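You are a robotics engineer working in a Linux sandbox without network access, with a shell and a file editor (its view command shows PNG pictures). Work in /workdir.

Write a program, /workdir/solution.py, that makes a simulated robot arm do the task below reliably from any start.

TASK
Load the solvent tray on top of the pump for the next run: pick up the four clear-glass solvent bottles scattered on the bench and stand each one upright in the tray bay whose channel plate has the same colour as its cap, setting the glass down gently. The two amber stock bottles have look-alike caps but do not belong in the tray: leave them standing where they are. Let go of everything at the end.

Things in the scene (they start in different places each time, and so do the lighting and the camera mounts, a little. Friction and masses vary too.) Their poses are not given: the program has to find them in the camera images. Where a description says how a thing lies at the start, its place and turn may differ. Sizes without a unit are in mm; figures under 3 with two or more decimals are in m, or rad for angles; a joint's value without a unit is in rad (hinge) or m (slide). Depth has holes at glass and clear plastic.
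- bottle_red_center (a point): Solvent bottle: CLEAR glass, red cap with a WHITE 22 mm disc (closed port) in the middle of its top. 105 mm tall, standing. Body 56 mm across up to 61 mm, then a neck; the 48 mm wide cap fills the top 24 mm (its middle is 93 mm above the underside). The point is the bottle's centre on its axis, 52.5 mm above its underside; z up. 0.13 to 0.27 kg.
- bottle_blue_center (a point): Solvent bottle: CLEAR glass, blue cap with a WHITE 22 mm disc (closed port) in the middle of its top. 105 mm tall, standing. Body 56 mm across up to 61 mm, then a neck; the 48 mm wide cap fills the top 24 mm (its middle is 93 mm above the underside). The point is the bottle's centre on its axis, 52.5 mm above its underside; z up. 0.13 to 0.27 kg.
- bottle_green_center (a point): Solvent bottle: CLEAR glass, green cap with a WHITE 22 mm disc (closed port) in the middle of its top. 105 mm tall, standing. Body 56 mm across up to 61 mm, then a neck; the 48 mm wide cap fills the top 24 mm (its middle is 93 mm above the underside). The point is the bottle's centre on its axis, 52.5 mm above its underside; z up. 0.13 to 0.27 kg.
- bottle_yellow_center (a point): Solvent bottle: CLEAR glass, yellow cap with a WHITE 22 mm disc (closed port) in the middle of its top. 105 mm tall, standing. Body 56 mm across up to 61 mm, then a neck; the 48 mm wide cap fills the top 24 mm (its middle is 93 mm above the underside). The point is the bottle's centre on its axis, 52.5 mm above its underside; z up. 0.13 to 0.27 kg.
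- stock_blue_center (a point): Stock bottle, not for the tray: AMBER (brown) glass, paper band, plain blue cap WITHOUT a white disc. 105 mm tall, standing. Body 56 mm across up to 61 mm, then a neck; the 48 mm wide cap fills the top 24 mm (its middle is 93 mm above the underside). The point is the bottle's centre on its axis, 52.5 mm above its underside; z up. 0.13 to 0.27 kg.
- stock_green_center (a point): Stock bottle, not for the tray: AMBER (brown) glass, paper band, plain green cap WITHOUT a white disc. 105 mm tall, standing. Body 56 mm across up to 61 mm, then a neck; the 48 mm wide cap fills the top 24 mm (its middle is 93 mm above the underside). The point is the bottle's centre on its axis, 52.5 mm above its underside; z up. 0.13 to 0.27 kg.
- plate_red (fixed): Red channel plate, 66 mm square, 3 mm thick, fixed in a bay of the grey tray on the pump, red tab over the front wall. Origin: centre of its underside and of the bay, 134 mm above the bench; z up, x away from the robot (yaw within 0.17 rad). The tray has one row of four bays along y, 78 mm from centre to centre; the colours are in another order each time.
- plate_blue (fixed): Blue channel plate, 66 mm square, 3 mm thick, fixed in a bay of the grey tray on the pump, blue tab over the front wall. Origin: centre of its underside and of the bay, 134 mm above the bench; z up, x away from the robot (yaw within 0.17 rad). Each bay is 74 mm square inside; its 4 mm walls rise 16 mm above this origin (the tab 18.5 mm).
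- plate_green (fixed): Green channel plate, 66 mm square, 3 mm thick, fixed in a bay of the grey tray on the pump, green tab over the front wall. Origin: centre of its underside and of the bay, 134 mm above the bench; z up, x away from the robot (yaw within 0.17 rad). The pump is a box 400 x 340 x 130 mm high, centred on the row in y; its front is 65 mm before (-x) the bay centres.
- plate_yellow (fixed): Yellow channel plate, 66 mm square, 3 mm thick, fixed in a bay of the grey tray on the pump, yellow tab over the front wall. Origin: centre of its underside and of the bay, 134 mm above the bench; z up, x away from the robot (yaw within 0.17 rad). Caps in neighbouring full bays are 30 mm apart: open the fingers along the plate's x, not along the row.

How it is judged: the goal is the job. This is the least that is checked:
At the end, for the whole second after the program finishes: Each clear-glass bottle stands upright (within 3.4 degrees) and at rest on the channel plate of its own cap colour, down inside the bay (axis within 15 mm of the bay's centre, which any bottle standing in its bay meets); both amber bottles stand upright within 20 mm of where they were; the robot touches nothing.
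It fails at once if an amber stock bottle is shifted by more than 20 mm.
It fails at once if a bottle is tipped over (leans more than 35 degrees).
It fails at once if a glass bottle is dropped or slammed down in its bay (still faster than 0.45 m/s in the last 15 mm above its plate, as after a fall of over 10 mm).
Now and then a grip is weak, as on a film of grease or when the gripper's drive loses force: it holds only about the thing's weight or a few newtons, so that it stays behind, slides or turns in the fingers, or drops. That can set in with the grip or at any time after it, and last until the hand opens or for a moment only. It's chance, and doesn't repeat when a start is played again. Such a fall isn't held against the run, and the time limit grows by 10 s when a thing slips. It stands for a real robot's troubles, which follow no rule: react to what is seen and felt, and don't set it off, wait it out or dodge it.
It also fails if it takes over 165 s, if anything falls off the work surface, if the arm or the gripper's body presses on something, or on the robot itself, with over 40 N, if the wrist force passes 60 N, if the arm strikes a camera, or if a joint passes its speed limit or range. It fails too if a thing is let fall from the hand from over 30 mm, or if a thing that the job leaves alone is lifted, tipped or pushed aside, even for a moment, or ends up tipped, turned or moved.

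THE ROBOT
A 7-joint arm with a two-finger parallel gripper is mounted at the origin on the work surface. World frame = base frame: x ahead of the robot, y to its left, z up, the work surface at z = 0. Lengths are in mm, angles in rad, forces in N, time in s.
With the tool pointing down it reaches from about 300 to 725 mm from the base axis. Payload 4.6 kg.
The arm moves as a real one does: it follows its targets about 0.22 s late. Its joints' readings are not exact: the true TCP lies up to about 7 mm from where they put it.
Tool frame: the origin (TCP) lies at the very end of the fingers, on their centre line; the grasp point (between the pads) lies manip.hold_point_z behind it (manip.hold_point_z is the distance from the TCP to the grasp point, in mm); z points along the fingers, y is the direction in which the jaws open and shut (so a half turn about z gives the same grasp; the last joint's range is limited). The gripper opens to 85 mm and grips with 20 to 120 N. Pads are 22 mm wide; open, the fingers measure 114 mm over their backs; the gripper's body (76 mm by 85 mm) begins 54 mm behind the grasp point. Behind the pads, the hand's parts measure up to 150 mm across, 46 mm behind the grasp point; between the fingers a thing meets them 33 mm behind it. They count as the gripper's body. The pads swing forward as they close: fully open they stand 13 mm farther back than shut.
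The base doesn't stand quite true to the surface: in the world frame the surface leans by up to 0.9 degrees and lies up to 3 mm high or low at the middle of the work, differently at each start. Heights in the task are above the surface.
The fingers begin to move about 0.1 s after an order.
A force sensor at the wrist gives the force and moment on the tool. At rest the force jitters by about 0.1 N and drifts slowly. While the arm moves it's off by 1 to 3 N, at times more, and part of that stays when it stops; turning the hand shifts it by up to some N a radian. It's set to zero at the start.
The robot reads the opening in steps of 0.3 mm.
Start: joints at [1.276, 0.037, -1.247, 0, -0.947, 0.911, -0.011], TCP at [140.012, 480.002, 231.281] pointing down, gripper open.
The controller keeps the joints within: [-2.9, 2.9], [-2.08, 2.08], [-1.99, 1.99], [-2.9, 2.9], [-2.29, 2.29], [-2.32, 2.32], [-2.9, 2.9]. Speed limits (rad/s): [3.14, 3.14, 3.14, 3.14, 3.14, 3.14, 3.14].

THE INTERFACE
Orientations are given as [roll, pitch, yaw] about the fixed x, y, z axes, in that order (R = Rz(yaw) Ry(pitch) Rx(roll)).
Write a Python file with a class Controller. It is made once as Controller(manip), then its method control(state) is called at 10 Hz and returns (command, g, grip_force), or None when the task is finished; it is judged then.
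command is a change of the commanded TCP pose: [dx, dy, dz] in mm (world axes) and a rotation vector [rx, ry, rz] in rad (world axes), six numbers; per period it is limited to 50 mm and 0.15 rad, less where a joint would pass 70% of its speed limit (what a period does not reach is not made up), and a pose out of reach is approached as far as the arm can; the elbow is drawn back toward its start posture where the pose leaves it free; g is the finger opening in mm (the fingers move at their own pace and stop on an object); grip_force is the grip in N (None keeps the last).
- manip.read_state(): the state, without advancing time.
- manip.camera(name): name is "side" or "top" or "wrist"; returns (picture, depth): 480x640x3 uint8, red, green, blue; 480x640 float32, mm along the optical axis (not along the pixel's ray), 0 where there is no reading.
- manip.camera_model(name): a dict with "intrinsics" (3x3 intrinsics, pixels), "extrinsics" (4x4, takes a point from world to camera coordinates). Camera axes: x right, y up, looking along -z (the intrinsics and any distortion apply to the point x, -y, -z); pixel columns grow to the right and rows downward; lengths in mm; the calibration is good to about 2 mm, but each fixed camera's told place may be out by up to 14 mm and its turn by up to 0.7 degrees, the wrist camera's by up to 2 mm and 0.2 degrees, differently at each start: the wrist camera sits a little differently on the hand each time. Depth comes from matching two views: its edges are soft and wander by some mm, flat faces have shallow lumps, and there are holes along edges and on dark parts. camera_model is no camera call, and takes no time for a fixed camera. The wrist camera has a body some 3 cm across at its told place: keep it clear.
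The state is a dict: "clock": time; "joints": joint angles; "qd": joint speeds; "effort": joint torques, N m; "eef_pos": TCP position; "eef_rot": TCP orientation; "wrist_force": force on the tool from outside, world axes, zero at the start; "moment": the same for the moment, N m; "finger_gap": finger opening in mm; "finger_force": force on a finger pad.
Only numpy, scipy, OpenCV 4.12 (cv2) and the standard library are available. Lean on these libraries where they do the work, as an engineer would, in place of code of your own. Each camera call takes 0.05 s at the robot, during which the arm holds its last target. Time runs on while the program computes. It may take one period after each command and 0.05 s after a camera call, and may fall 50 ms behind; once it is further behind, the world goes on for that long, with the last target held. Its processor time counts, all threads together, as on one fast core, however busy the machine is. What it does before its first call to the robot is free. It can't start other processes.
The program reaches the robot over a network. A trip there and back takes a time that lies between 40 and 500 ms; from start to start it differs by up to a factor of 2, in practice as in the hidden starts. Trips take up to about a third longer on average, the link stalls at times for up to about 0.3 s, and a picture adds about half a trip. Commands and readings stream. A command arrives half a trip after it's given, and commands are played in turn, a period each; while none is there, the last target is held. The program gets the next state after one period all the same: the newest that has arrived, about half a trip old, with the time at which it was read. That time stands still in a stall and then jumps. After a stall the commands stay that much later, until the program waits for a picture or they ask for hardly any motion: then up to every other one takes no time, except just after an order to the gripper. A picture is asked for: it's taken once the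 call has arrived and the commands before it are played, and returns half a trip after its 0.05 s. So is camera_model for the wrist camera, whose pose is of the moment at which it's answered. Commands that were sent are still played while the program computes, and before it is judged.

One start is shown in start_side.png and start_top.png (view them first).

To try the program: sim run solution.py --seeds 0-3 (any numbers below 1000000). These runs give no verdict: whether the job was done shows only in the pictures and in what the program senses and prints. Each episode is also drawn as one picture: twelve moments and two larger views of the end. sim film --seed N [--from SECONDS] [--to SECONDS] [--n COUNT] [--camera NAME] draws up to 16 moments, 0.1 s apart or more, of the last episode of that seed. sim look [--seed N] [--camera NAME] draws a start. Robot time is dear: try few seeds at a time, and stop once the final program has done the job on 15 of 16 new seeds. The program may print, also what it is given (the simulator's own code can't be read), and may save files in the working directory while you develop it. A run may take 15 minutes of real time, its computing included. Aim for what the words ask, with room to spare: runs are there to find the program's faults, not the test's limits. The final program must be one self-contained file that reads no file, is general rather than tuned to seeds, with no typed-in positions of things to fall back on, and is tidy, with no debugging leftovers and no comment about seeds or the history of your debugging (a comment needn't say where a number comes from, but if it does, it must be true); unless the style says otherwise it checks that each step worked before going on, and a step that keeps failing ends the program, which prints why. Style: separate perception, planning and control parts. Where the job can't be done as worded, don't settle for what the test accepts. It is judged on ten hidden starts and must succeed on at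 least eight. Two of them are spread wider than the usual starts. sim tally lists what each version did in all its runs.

View /workdir/start_side.png

View /workdir/start_top.png

```bash
cd /workdir; ls -la; sim --help; sim run --help; sim look --help; sim film --help; nproc; python3 -c "import matplotlib"
```

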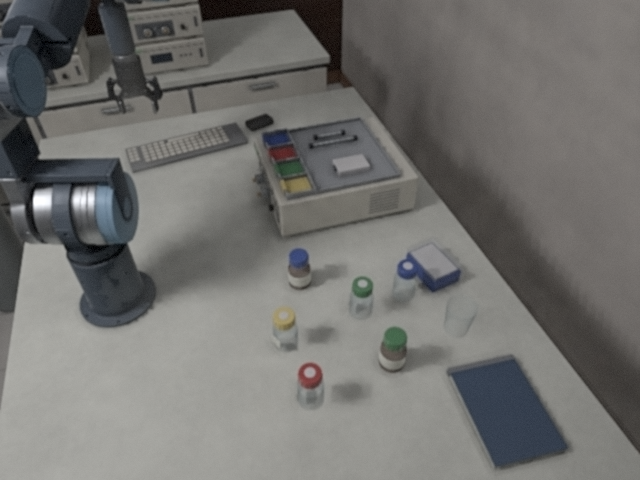

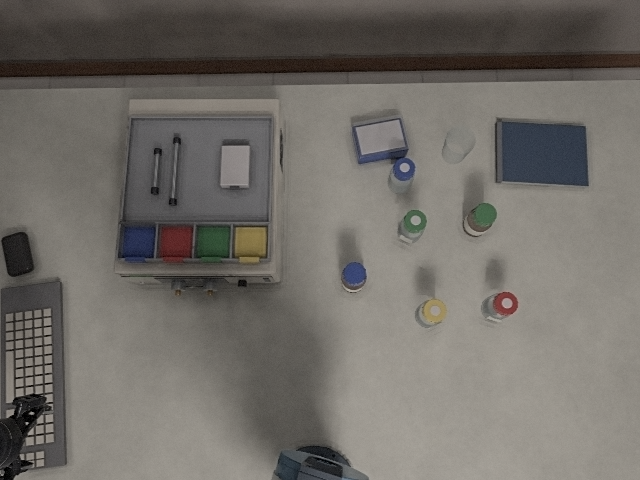

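```text
total 744
drwxr-xr-x  3 agent agent   4096 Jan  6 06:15 .
drwxr-xr-x 23 root  root    4096 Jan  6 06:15 ..
drwxr-xr-x  2 agent agent   4096 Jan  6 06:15 pics
-rw-r--r--  1 agent agent 363445 Jan  1  1970 start_side.png
-rw-r--r--  1 agent agent 382823 Jan  1  1970 start_top.png
usage: sim [-h] {run,look,film,tally} ...

positional arguments:
  {run,look,film,tally}

options:
  -h, --help            show this help message and exit
usage: sim run [-h] [--seeds SEEDS] [--film] program

positional arguments:
  program

options:
  -h, --help     show this help message and exit
  --seeds SEEDS
  --film
usage: sim look [-h] [--seed SEED] [--camera CAMERA]

options:
  -h, --help       show this help message and exit
  --seed SEED
  --camera CAMERA
usage: sim film [-h] [--seed SEED] [--from START] [--to STOP] [--n N]
                [--camera CAMERA]

options:
  -h, --help       show this help message and exit
  --seed SEED
  --from START
  --to STOP
  --n N
  --camera CAMERA
4
Traceback (most recent call last):
  File "<string>", line 1, in <module>
    import matplotlib
ModuleNotFoundError: No module named 'matplotlib'
```

```bash
cd /workdir; for s in 1 2 3 4 5 6 7 8 9 10 11 12; do sim look --seed $s --camera top; done; sim look --seed 1 --camera wrist; ls pics; sim tally
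```

```text
picture: /workdir/pics/look_1.png
picture: /workdir/pics/look_2.png
picture: /workdir/pics/look_3.png
picture: /workdir/pics/look_4.png
picture: /workdir/pics/look_5.png
picture: /workdir/pics/look_6.png
picture: /workdir/pics/look_7.png
picture: /workdir/pics/look_8.png
picture: /workdir/pics/look_9.png
picture: /workdir/pics/look_10.png
picture: /workdir/pics/look_11.png
picture: /workdir/pics/look_12.png
picture: /workdir/pics/look_13.png
look_1.png
look_10.png
look_11.png
look_12.png
look_13.png
look_2.png
look_3.png
look_4.png
look_5.png
look_6.png
look_7.png
look_8.png
look_9.png
no runs yet
```

```bash
cd /workdir; python3 -c "
import cv2,numpy as np
I=[cv2.imread(f'pics/look_{i}.png') for i in range(1,13)]
print(I[0].shape)
cv2.imwrite('m.png',np.vstack([np.hstack(I[i*3:i*3+3]) for i in range(4)]))"
```

View /workdir/m.png

View /workdir/pics/look_13.png

```text
(480, 640, 3)
```

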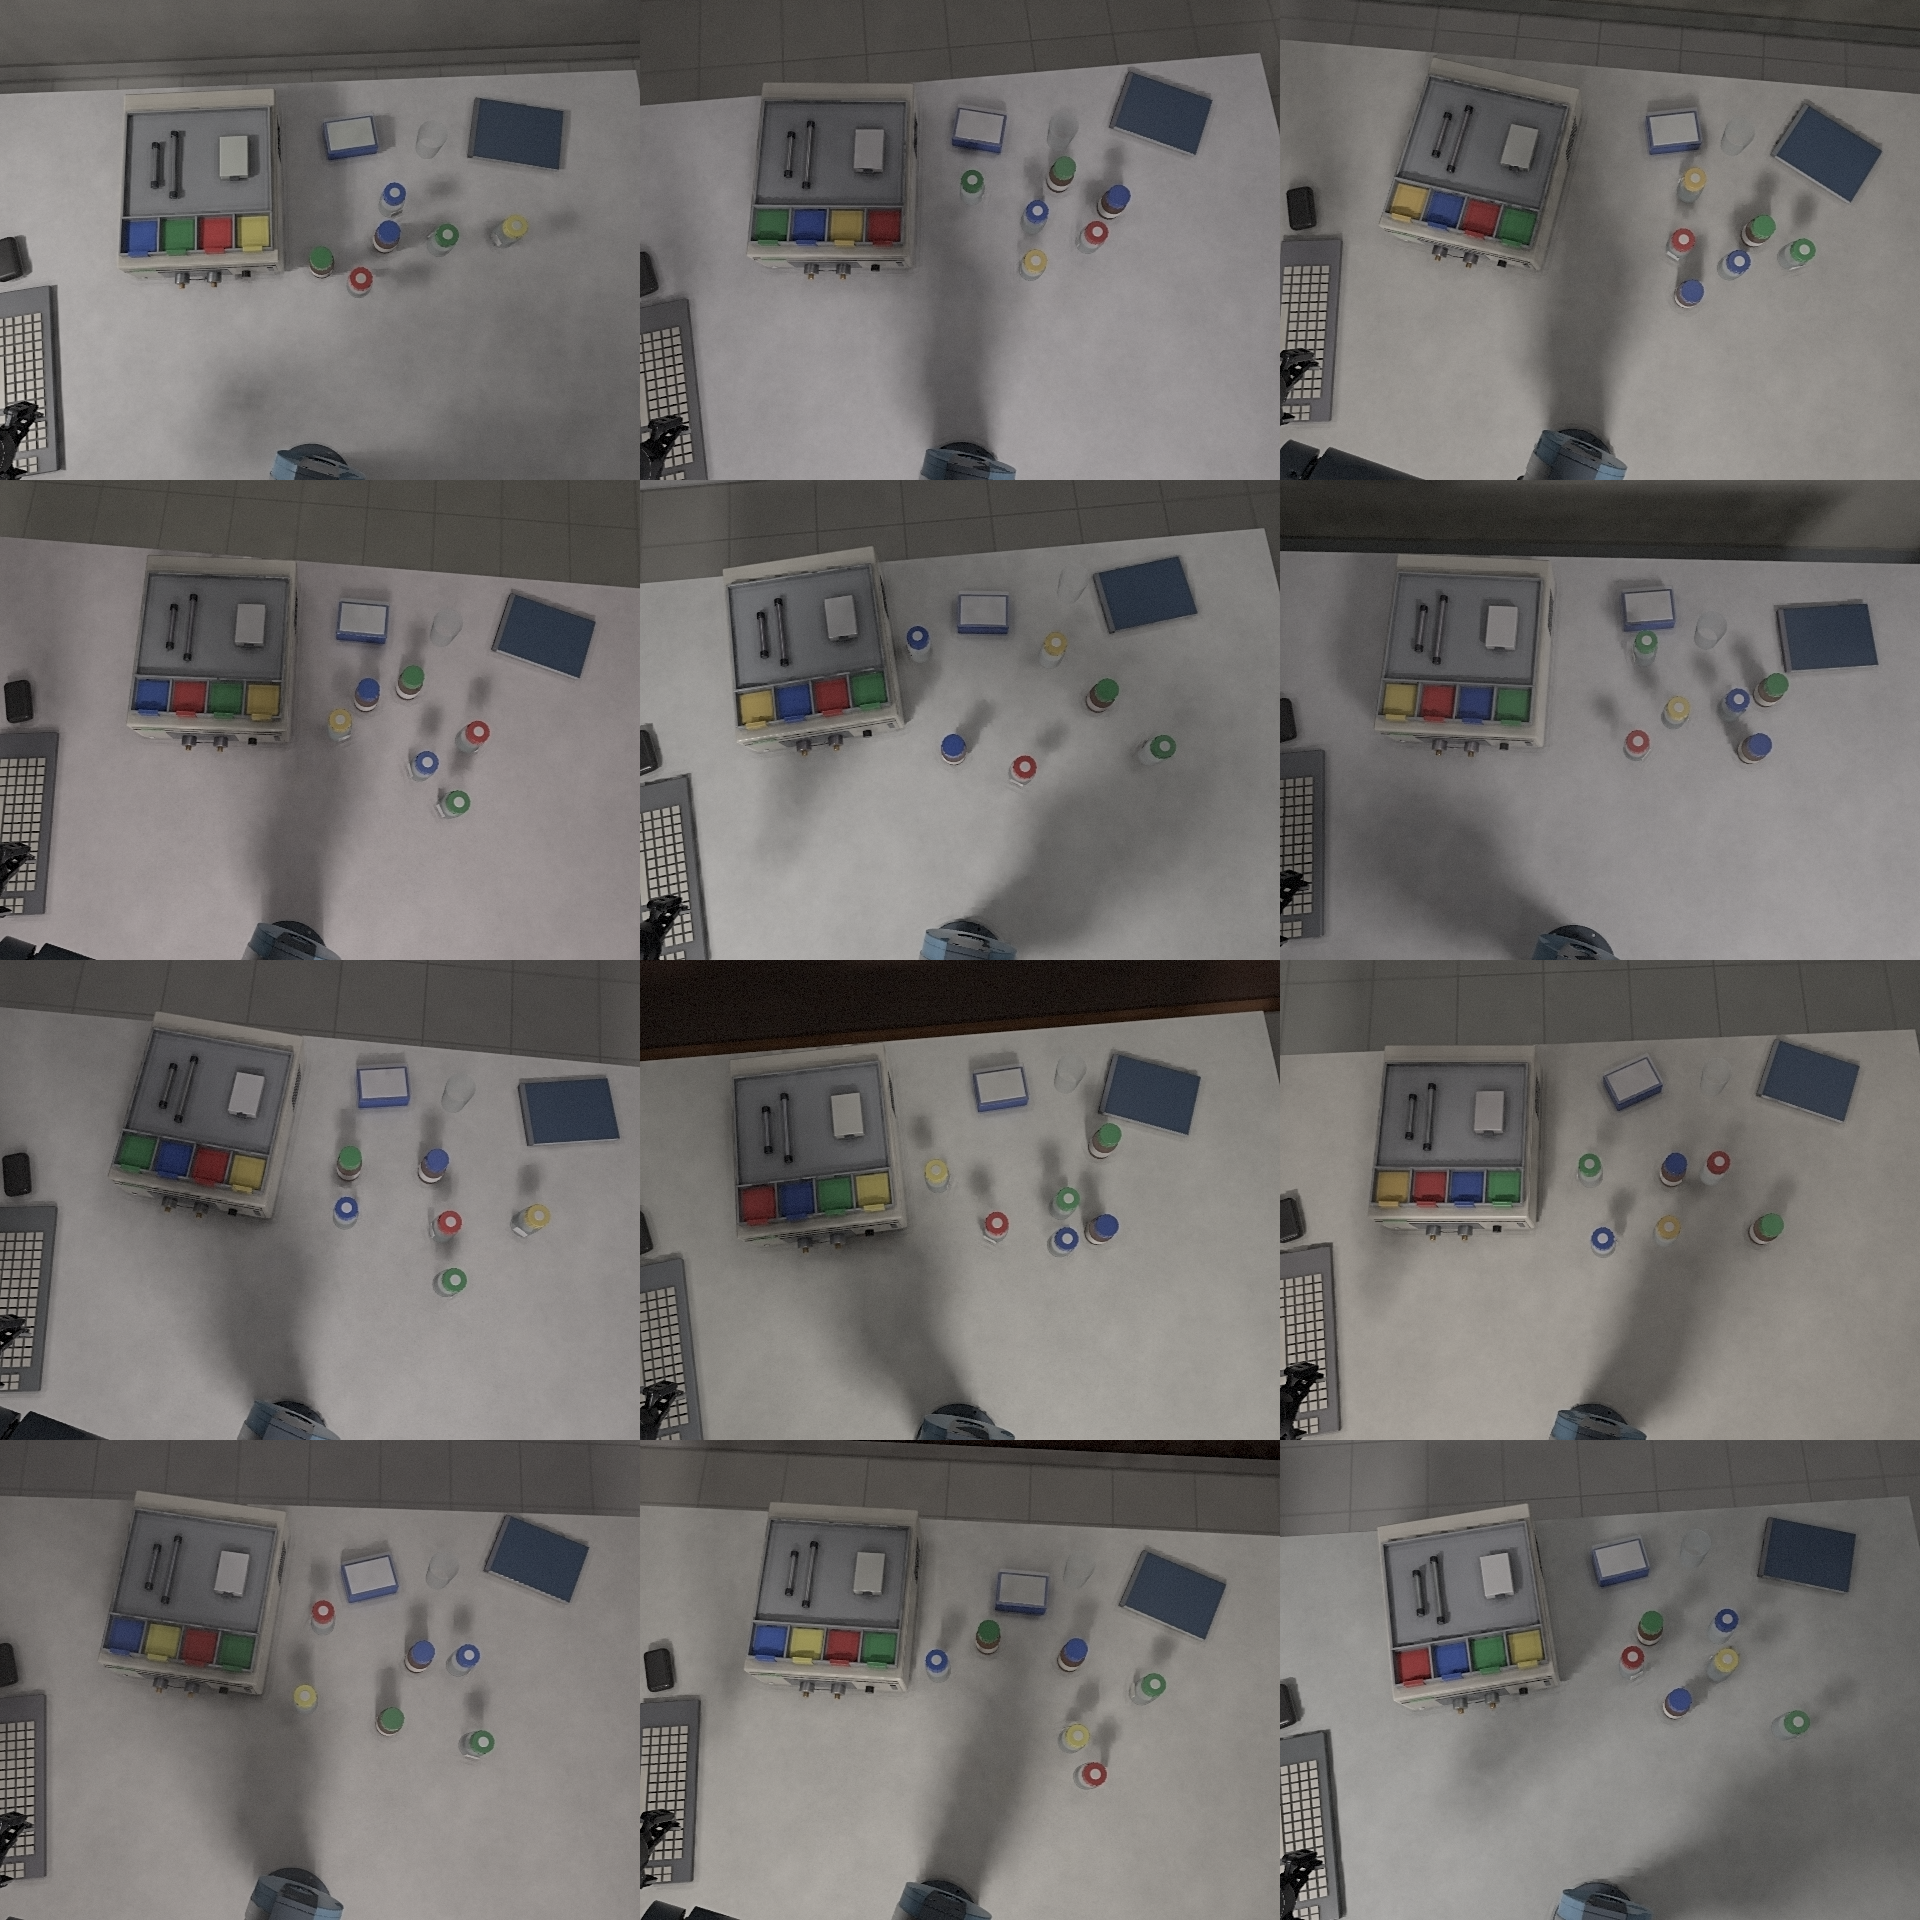

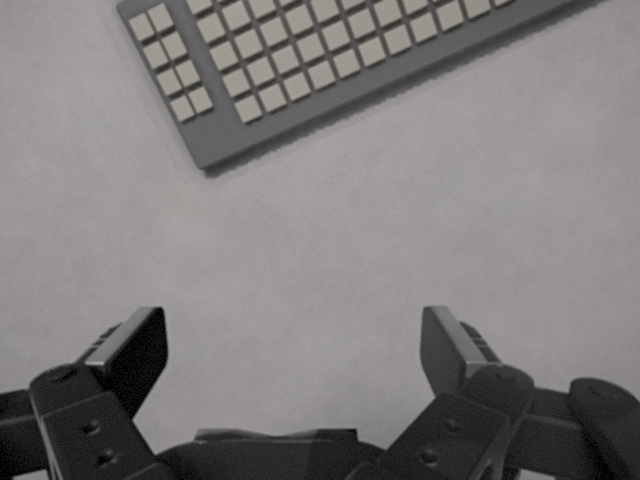

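```bash
cd /workdir; mkdir -p d; cat > probe.py <<'E'
import numpy as np, pickle, time
from scipy.spatial.transform import Rotation as Rot
np.set_printoptions(precision=3,suppress=True,linewidth=150)
class Controller:
    def __init__(s,m):
        s.m=m; s.g=s.run(); s.log=[]; s.shots=[]
        print([a for a in dir(m) if not a.startswith('_')], m.hold_point_z)
    def control(s,st):
        s.st=st; s.log.append((st,getattr(s,'p',None)))
        try: return next(s.g)
        except StopIteration:
            pickle.dump((s.log,s.shots),open(f'/workdir/d/probe_{int(time.time()*1000)%10**8}.pkl','wb')); return None
    def shot(s,n):
        t=s.st['clock']; im,d=s.m.camera(n); cm=s.m.camera_model(n); st=s.m.read_state(); s.shots.append((n,im,d,cm,st)); print(n,t,st['clock'],st['eef_pos'],st['eef_rot'],st['joints'])
        return cm
    def go(s,p,yaw,g=85):
        R=Rot.from_euler('xyz',[np.pi,0,yaw]); dp=np.array(p)-s.p; dr=(R*s.R.inv()).as_rotvec()
        n=int(max(np.linalg.norm(dp)/20,np.linalg.norm(dr)/.07,4))+1
        w=np.diff((1-np.cos(np.linspace(0,np.pi,n+1)))/2)
        for k in w:
            s.p=s.p+dp*k
            yield (np.r_[dp*k,dr*k],g,40)
        s.R=R
        for i in range(10): yield (np.zeros(6),g,40)
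    def run(s):
        print(s.st)
        s.p=np.array(s.st['eef_pos']); s.R=Rot.from_euler('xyz',s.st['eef_rot'])
        for n in ['top','side','wrist']: print(s.shot(n))
        y0=s.st['eef_rot'][2]
        yield from s.go([200,450,330],y0)
        yield from s.go([400,200,330],np.pi/2*np.sign(y0)); s.shot('wrist')
        yield from s.go([420,200,280],np.pi*np.sign(y0)*(abs(y0)>1.57)); s.shot('wrist')
        yield from s.go([420,-200,280],np.pi*np.sign(y0)*(abs(y0)>1.57)); s.shot('wrist')
        yield from s.go([420,-200,150],np.pi*np.sign(y0)*(abs(y0)>1.57),66); s.shot('wrist'); s.shot('top'); s.shot('side')
E
sim run probe.py --seeds 1; ls d
```

```text
seed 1: ran (17.07 s, 0.07 s of it while the program computed)
  peaks (forces smoothed over 0.04 s; joint_speed as a share of its limit): {'wrist_N': 0.93, 'joint_speed': 0.33}
  printed:
    ['Unreachable', 'camera', 'camera_model', 'hold_point_z', 'read_state'] 18.700000000000003
    {'clock': 0.0, 'joints': array([ 1.276,  0.037, -1.247,  0.   , -0.947,  0.911, -0.011]), 'qd': array([-0.001,  0.   ,  0.001,  0.001,  0.001,  0.001,  0.001]), 'effort': array([ -0.663, -50.451,  48.257,  -2.492,   7.06 ,   0.051,   0.024]), 'eef_pos': array([139.926, 479.818, 231.016]), 'eef_rot': array([-3.142,  0.001,  1.287]), 'wrist_force': array([0., 0., 0.]), 'moment': array([ 0.004, -0.01 ,  0.003]), 'finger_force': 0.0, 'finger_gap': 85.43999999999998}
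    top 0.0 0.2083 [139.93  479.823 231.019] [-3.142  0.001  1.287] [ 1.276  0.037 -1.247  0.    -0.947  0.911 -0.011]
    {'intrinsics': array([[559.002,   0.   , 325.313],
           [  0.   , 559.002, 242.525],
           [  0.   ,   0.   ,   1.   ]]), 'extrinsics': array([[   -0.038,    -0.999,    -0.014,   -13.102],
           [    0.975,    -0.041,     0.219,  -509.504],
           [   -0.219,    -0.005,     0.976, -1180.455],
           [    0.   ,     0.   ,     0.   ,     1.   ]])}
    side 0.0 0.4833 [139.942 479.892 231.036] [-3.142  0.001  1.287] [ 1.276  0.037 -1.247  0.    -0.947  0.911 -0.011]
    {'intrinsics': array([[500.292,   0.   , 311.622],
           [  0.   , 500.292, 237.753],
           [  0.   ,   0.   ,   1.   ]]), 'extrinsics': array([[    0.957,    -0.287,    -0.035,  -490.288],
           [    0.223,     0.654,     0.723,  -167.722],
           [   -0.185,    -0.7  ,     0.69 , -1250.244],
           [    0.   ,     0.   ,     0.   ,     1.   ]])}
    wrist 0.0 0.9083 [139.944 479.895 231.042] [-3.142  0.001  1.287] [ 1.276  0.037 -1.247  0.    -0.947  0.911 -0.011]
    {'intrinsics': array([[421.633,   0.   , 316.078],
           [  0.   , 421.633, 239.812],
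           [  0.   ,   0.   ,   1.   ]]), 'extrinsics': array([[   0.96 ,   -0.28 ,    0.   ,   -5.316],
           [   0.27 ,    0.927,   -0.262, -448.919],
           [   0.073,    0.251,    0.965, -509.377],
           [   0.   ,    0.   ,    0.   ,    1.   ]])}
    wrist 5.2083 5.65 [400.082 200.188 330.26 ] [ 3.142 -0.001  1.571] [ 0.451 -0.069 -1.127  0.001 -1.024  1.059 -1.12 ]
    wrist 8.95 9.3917 [420.152 200.217 280.269] [-3.142 -0.001 -0.   ] [ 0.433 -0.051 -1.22  -0.    -1.004  0.967  0.433]
    wrist 12.4833 12.9333 [ 420.088 -199.819  280.266] [ 3.142 -0.001 -0.   ] [-0.456 -0.051 -1.22   0.    -1.005  0.967 -0.456]
    wrist 14.625 15.0667 [ 420.243 -199.885  150.188] [ 3.141 -0.001  0.   ] [-0.456 -0.071 -1.514  0.    -0.976  0.722 -0.456]
    top 14.625 15.3417 [ 420.244 -199.883  150.178] [ 3.141 -0.001  0.   ] [-0.456 -0.071 -1.514  0.    -0.976  0.722 -0.456]
    side 14.625 15.6167 [ 420.115 -199.817  150.172] [ 3.142 -0.001  0.   ] [-0.456 -0.071 -1.514  0.    -0.976  0.722 -0.456]
seed 1 drawn, picture: /workdir/pics/film_1_1.png
1 run
probe_16242172.pkl
```

```bash
cd /workdir; cat > v.py <<'E'
import pickle,glob,cv2,numpy as np
from scipy.spatial.transform import Rotation as Rot
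np.set_printoptions(precision=3,suppress=True,linewidth=150)
log,sh=pickle.load(open(glob.glob('d/probe*')[0],'rb'))
rows=[]
for n,im,d,cm,st in sh:
    K=cm['intrinsics'];T=np.linalg.inv(cm['extrinsics'])
    v,u=np.mgrid[:480,:640]
    P=np.stack([(u-K[0,2])/K[0,0]*d,-(v-K[1,2])/K[1,1]*d,-d],-1)@T[:3,:3].T+T[:3,3]
    z=cv2.applyColorMap(np.clip((P[...,2]+20)/200*255,0,255).astype('u1'),cv2.COLORMAP_TURBO); z[d==0]=0
    rows.append(np.hstack([im[...,::-1],z]))
    print(n,T[:3,3], list(cm))
    if n=='wrist':
        R=Rot.from_euler('xyz',st['eef_rot']).as_matrix(); print(R.T@(T[:3,3]-st['eef_pos']),'\n',R.T@T[:3,:3])
cv2.imwrite('m.png',np.vstack([np.hstack([rows[0],rows[3]]),np.hstack([rows[4],rows[5]]),np.hstack([rows[6],rows[8]])]))
for st,p in log[:45]: print(round(st['clock'],2),p,st['eef_pos'],st['wrist_force'])
E
python3 v.py
```

View /workdir/m.png

View /workdir/pics/film_1_1.png

```text
top [ 237.795  -39.71  1262.979] ['intrinsics', 'extrinsics']
side [ 275.203 -906.635  966.385] ['intrinsics', 'extrinsics']
wrist [163.551 542.557 374.038] ['intrinsics', 'extrinsics']
[  66.693    5.108 -143.031] 
 [[ 0.     0.965  0.261]
 [ 1.    -0.    -0.   ]
 [-0.     0.261 -0.965]]
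wrist [405.182 266.786 473.35 ] ['intrinsics', 'extrinsics']
[  66.694    5.106 -143.046] 
 [[ 0.     0.965  0.261]
 [ 1.    -0.    -0.   ]
 [-0.     0.261 -0.965]]
wrist [486.733 195.112 423.366] ['intrinsics', 'extrinsics']
[  66.698    5.102 -143.043] 
 [[ 0.     0.965  0.261]
 [ 1.    -0.    -0.   ]
 [-0.     0.261 -0.965]]
wrist [ 486.686 -204.912  423.35 ] ['intrinsics', 'extrinsics']
[  66.696    5.102 -143.038] 
 [[ 0.     0.965  0.261]
 [ 1.    -0.    -0.   ]
 [-0.     0.261 -0.965]]
wrist [ 486.796 -204.957  293.292] ['intrinsics', 'extrinsics']
[  66.696    5.102 -143.036] 
 [[ 0.     0.965  0.261]
 [ 1.    -0.    -0.   ]
 [-0.     0.261 -0.965]]
top [ 237.795  -39.71  1262.979] ['intrinsics', 'extrinsics']
side [ 275.203 -906.635  966.385] ['intrinsics', 'extrinsics']
0.0 None [139.926 479.818 231.016] [0. 0. 0.]
1.01 [143.95  477.821 237.647] [139.944 479.886 231.033] [-0.042 -0.046 -0.002]
1.11 [154.944 472.364 255.762] [139.948 479.884 231.035] [-0.194  0.201  0.084]
1.21 [169.963 464.909 280.508] [140.371 479.79  231.605] [-0.094  0.217 -0.773]
1.31 [184.981 457.455 305.254] [143.366 478.669 236.467] [-0.634  0.593  0.038]
1.4 [195.976 451.997 323.369] [149.606 475.652 246.885] [-0.009  0.565 -1.137]
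1.51 [200. 450. 330.] [161.379 470.338 266.483] [-0.41   0.431 -0.151]
1.61 [200. 450. 330.] [174.397 464.347 287.858] [-0.726  1.764 -0.969]
1.71 [200. 450. 330.] [185.941 458.106 307.116] [-0.153 -0.455 -0.027]
1.81 [200. 450. 330.] [193.717 453.901 320.029] [0.142 0.527 1.152]
1.9 [200. 450. 330.] [197.275 451.898 325.761] [0.56  0.114 0.666]
2.01 [200. 450. 330.] [198.927 450.74  328.397] [ 0.304 -0.106 -0.279]
2.1 [200. 450. 330.] [199.471 450.37  329.321] [0.104 0.141 0.273]
2.21 [200. 450. 330.] [199.751 450.23  329.816] [ 0.125  0.114 -0.214]
2.31 [200. 450. 330.] [199.885 450.189 330.032] [ 0.103  0.222 -0.041]
2.41 [200. 450. 330.] [199.961 450.178 330.128] [-0.004  0.026 -0.122]
2.5 [200. 450. 330.] [200.008 450.181 330.163] [-0.013  0.098 -0.118]
2.61 [201.703 447.872 330.   ] [200.054 450.202 330.189] [-0.084  0.338 -0.159]
2.7 [206.753 441.559 330.   ] [200.082 450.22  330.213] [-0.146  0.216 -0.073]
2.81 [214.978 431.277 330.   ] [200.306 450.14  330.254] [-0.154  0.221 -0.067]
2.91 [226.099 417.376 330.   ] [201.587 448.965 330.641] [-0.377  0.245 -0.03 ]
3.01 [239.737 400.329 330.   ] [204.87  444.813 330.576] [-0.757  0.612 -0.145]
3.11 [255.426 380.717 330.   ] [210.896 437.125 330.443] [ 0.008  0.018 -0.247]
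3.21 [272.634 359.208 330.   ] [219.854 426.169 330.49 ] [ 0.642  0.297 -1.488]
3.31 [290.773 336.534 330.   ] [231.522 411.956 330.553] [-0.397  1.204 -0.357]
3.41 [309.227 313.466 330.   ] [245.513 394.849 330.603] [0.688 0.086 0.288]
3.5 [327.366 290.792 330.   ] [259.988 377.086 330.628] [-0.607  0.649 -0.309]
3.61 [344.574 269.283 330.   ] [278.532 354.24  330.638] [ 0.243  0.553 -1.317]
3.71 [360.263 249.671 330.   ] [296.391 332.112 330.632] [ 0.267  0.373 -0.328]
3.81 [373.901 232.624 330.   ] [314.339 309.732 330.61 ] [ 0.625  0.027 -0.025]
3.91 [385.022 218.723 330.   ] [331.766 287.849 330.587] [-0.881  0.48  -0.527]
4.01 [393.247 208.441 330.   ] [348.056 267.183 330.572] [ 0.063  1.096 -1.176]
4.11 [398.297 202.128 330.   ] [362.229 248.128 330.117] [ 1.002  0.452 -0.222]
4.21 [400. 200. 330.] [374.868 232.06  329.971] [ 1.218 -0.055 -0.019]
4.31 [400. 200. 330.] [384.926 219.089 329.977] [ 1.652  0.031 -0.212]
4.41 [400. 200. 330.] [392.108 209.69  329.955] [0.587 0.397 0.818]
4.51 [400. 200. 330.] [396.423 204.172 330.028] [0.878 0.599 0.098]
4.61 [400. 200. 330.] [398.547 201.679 330.138] [0.918 0.558 0.028]
4.71 [400. 200. 330.] [399.381 200.792 330.2  ] [ 0.765  0.222 -0.102]
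4.81 [400. 200. 330.] [399.725 200.49  330.229] [0.559 0.772 0.049]
4.91 [400. 200. 330.] [399.891 200.343 330.243] [ 0.527  0.797 -0.09 ]
5.01 [400. 200. 330.] [399.984 200.274 330.25 ] [ 0.43   0.916 -0.039]
5.11 [400. 200. 330.] [400.019 200.237 330.248] [0.717 0.6   0.03 ]
5.21 [400. 200. 330.] [400.063 200.217 330.267] [0.668 0.625 0.103]
5.75 [400.093 200.    329.767] [400.086 200.183 330.264] [ 0.678  0.88  -0.026]
```

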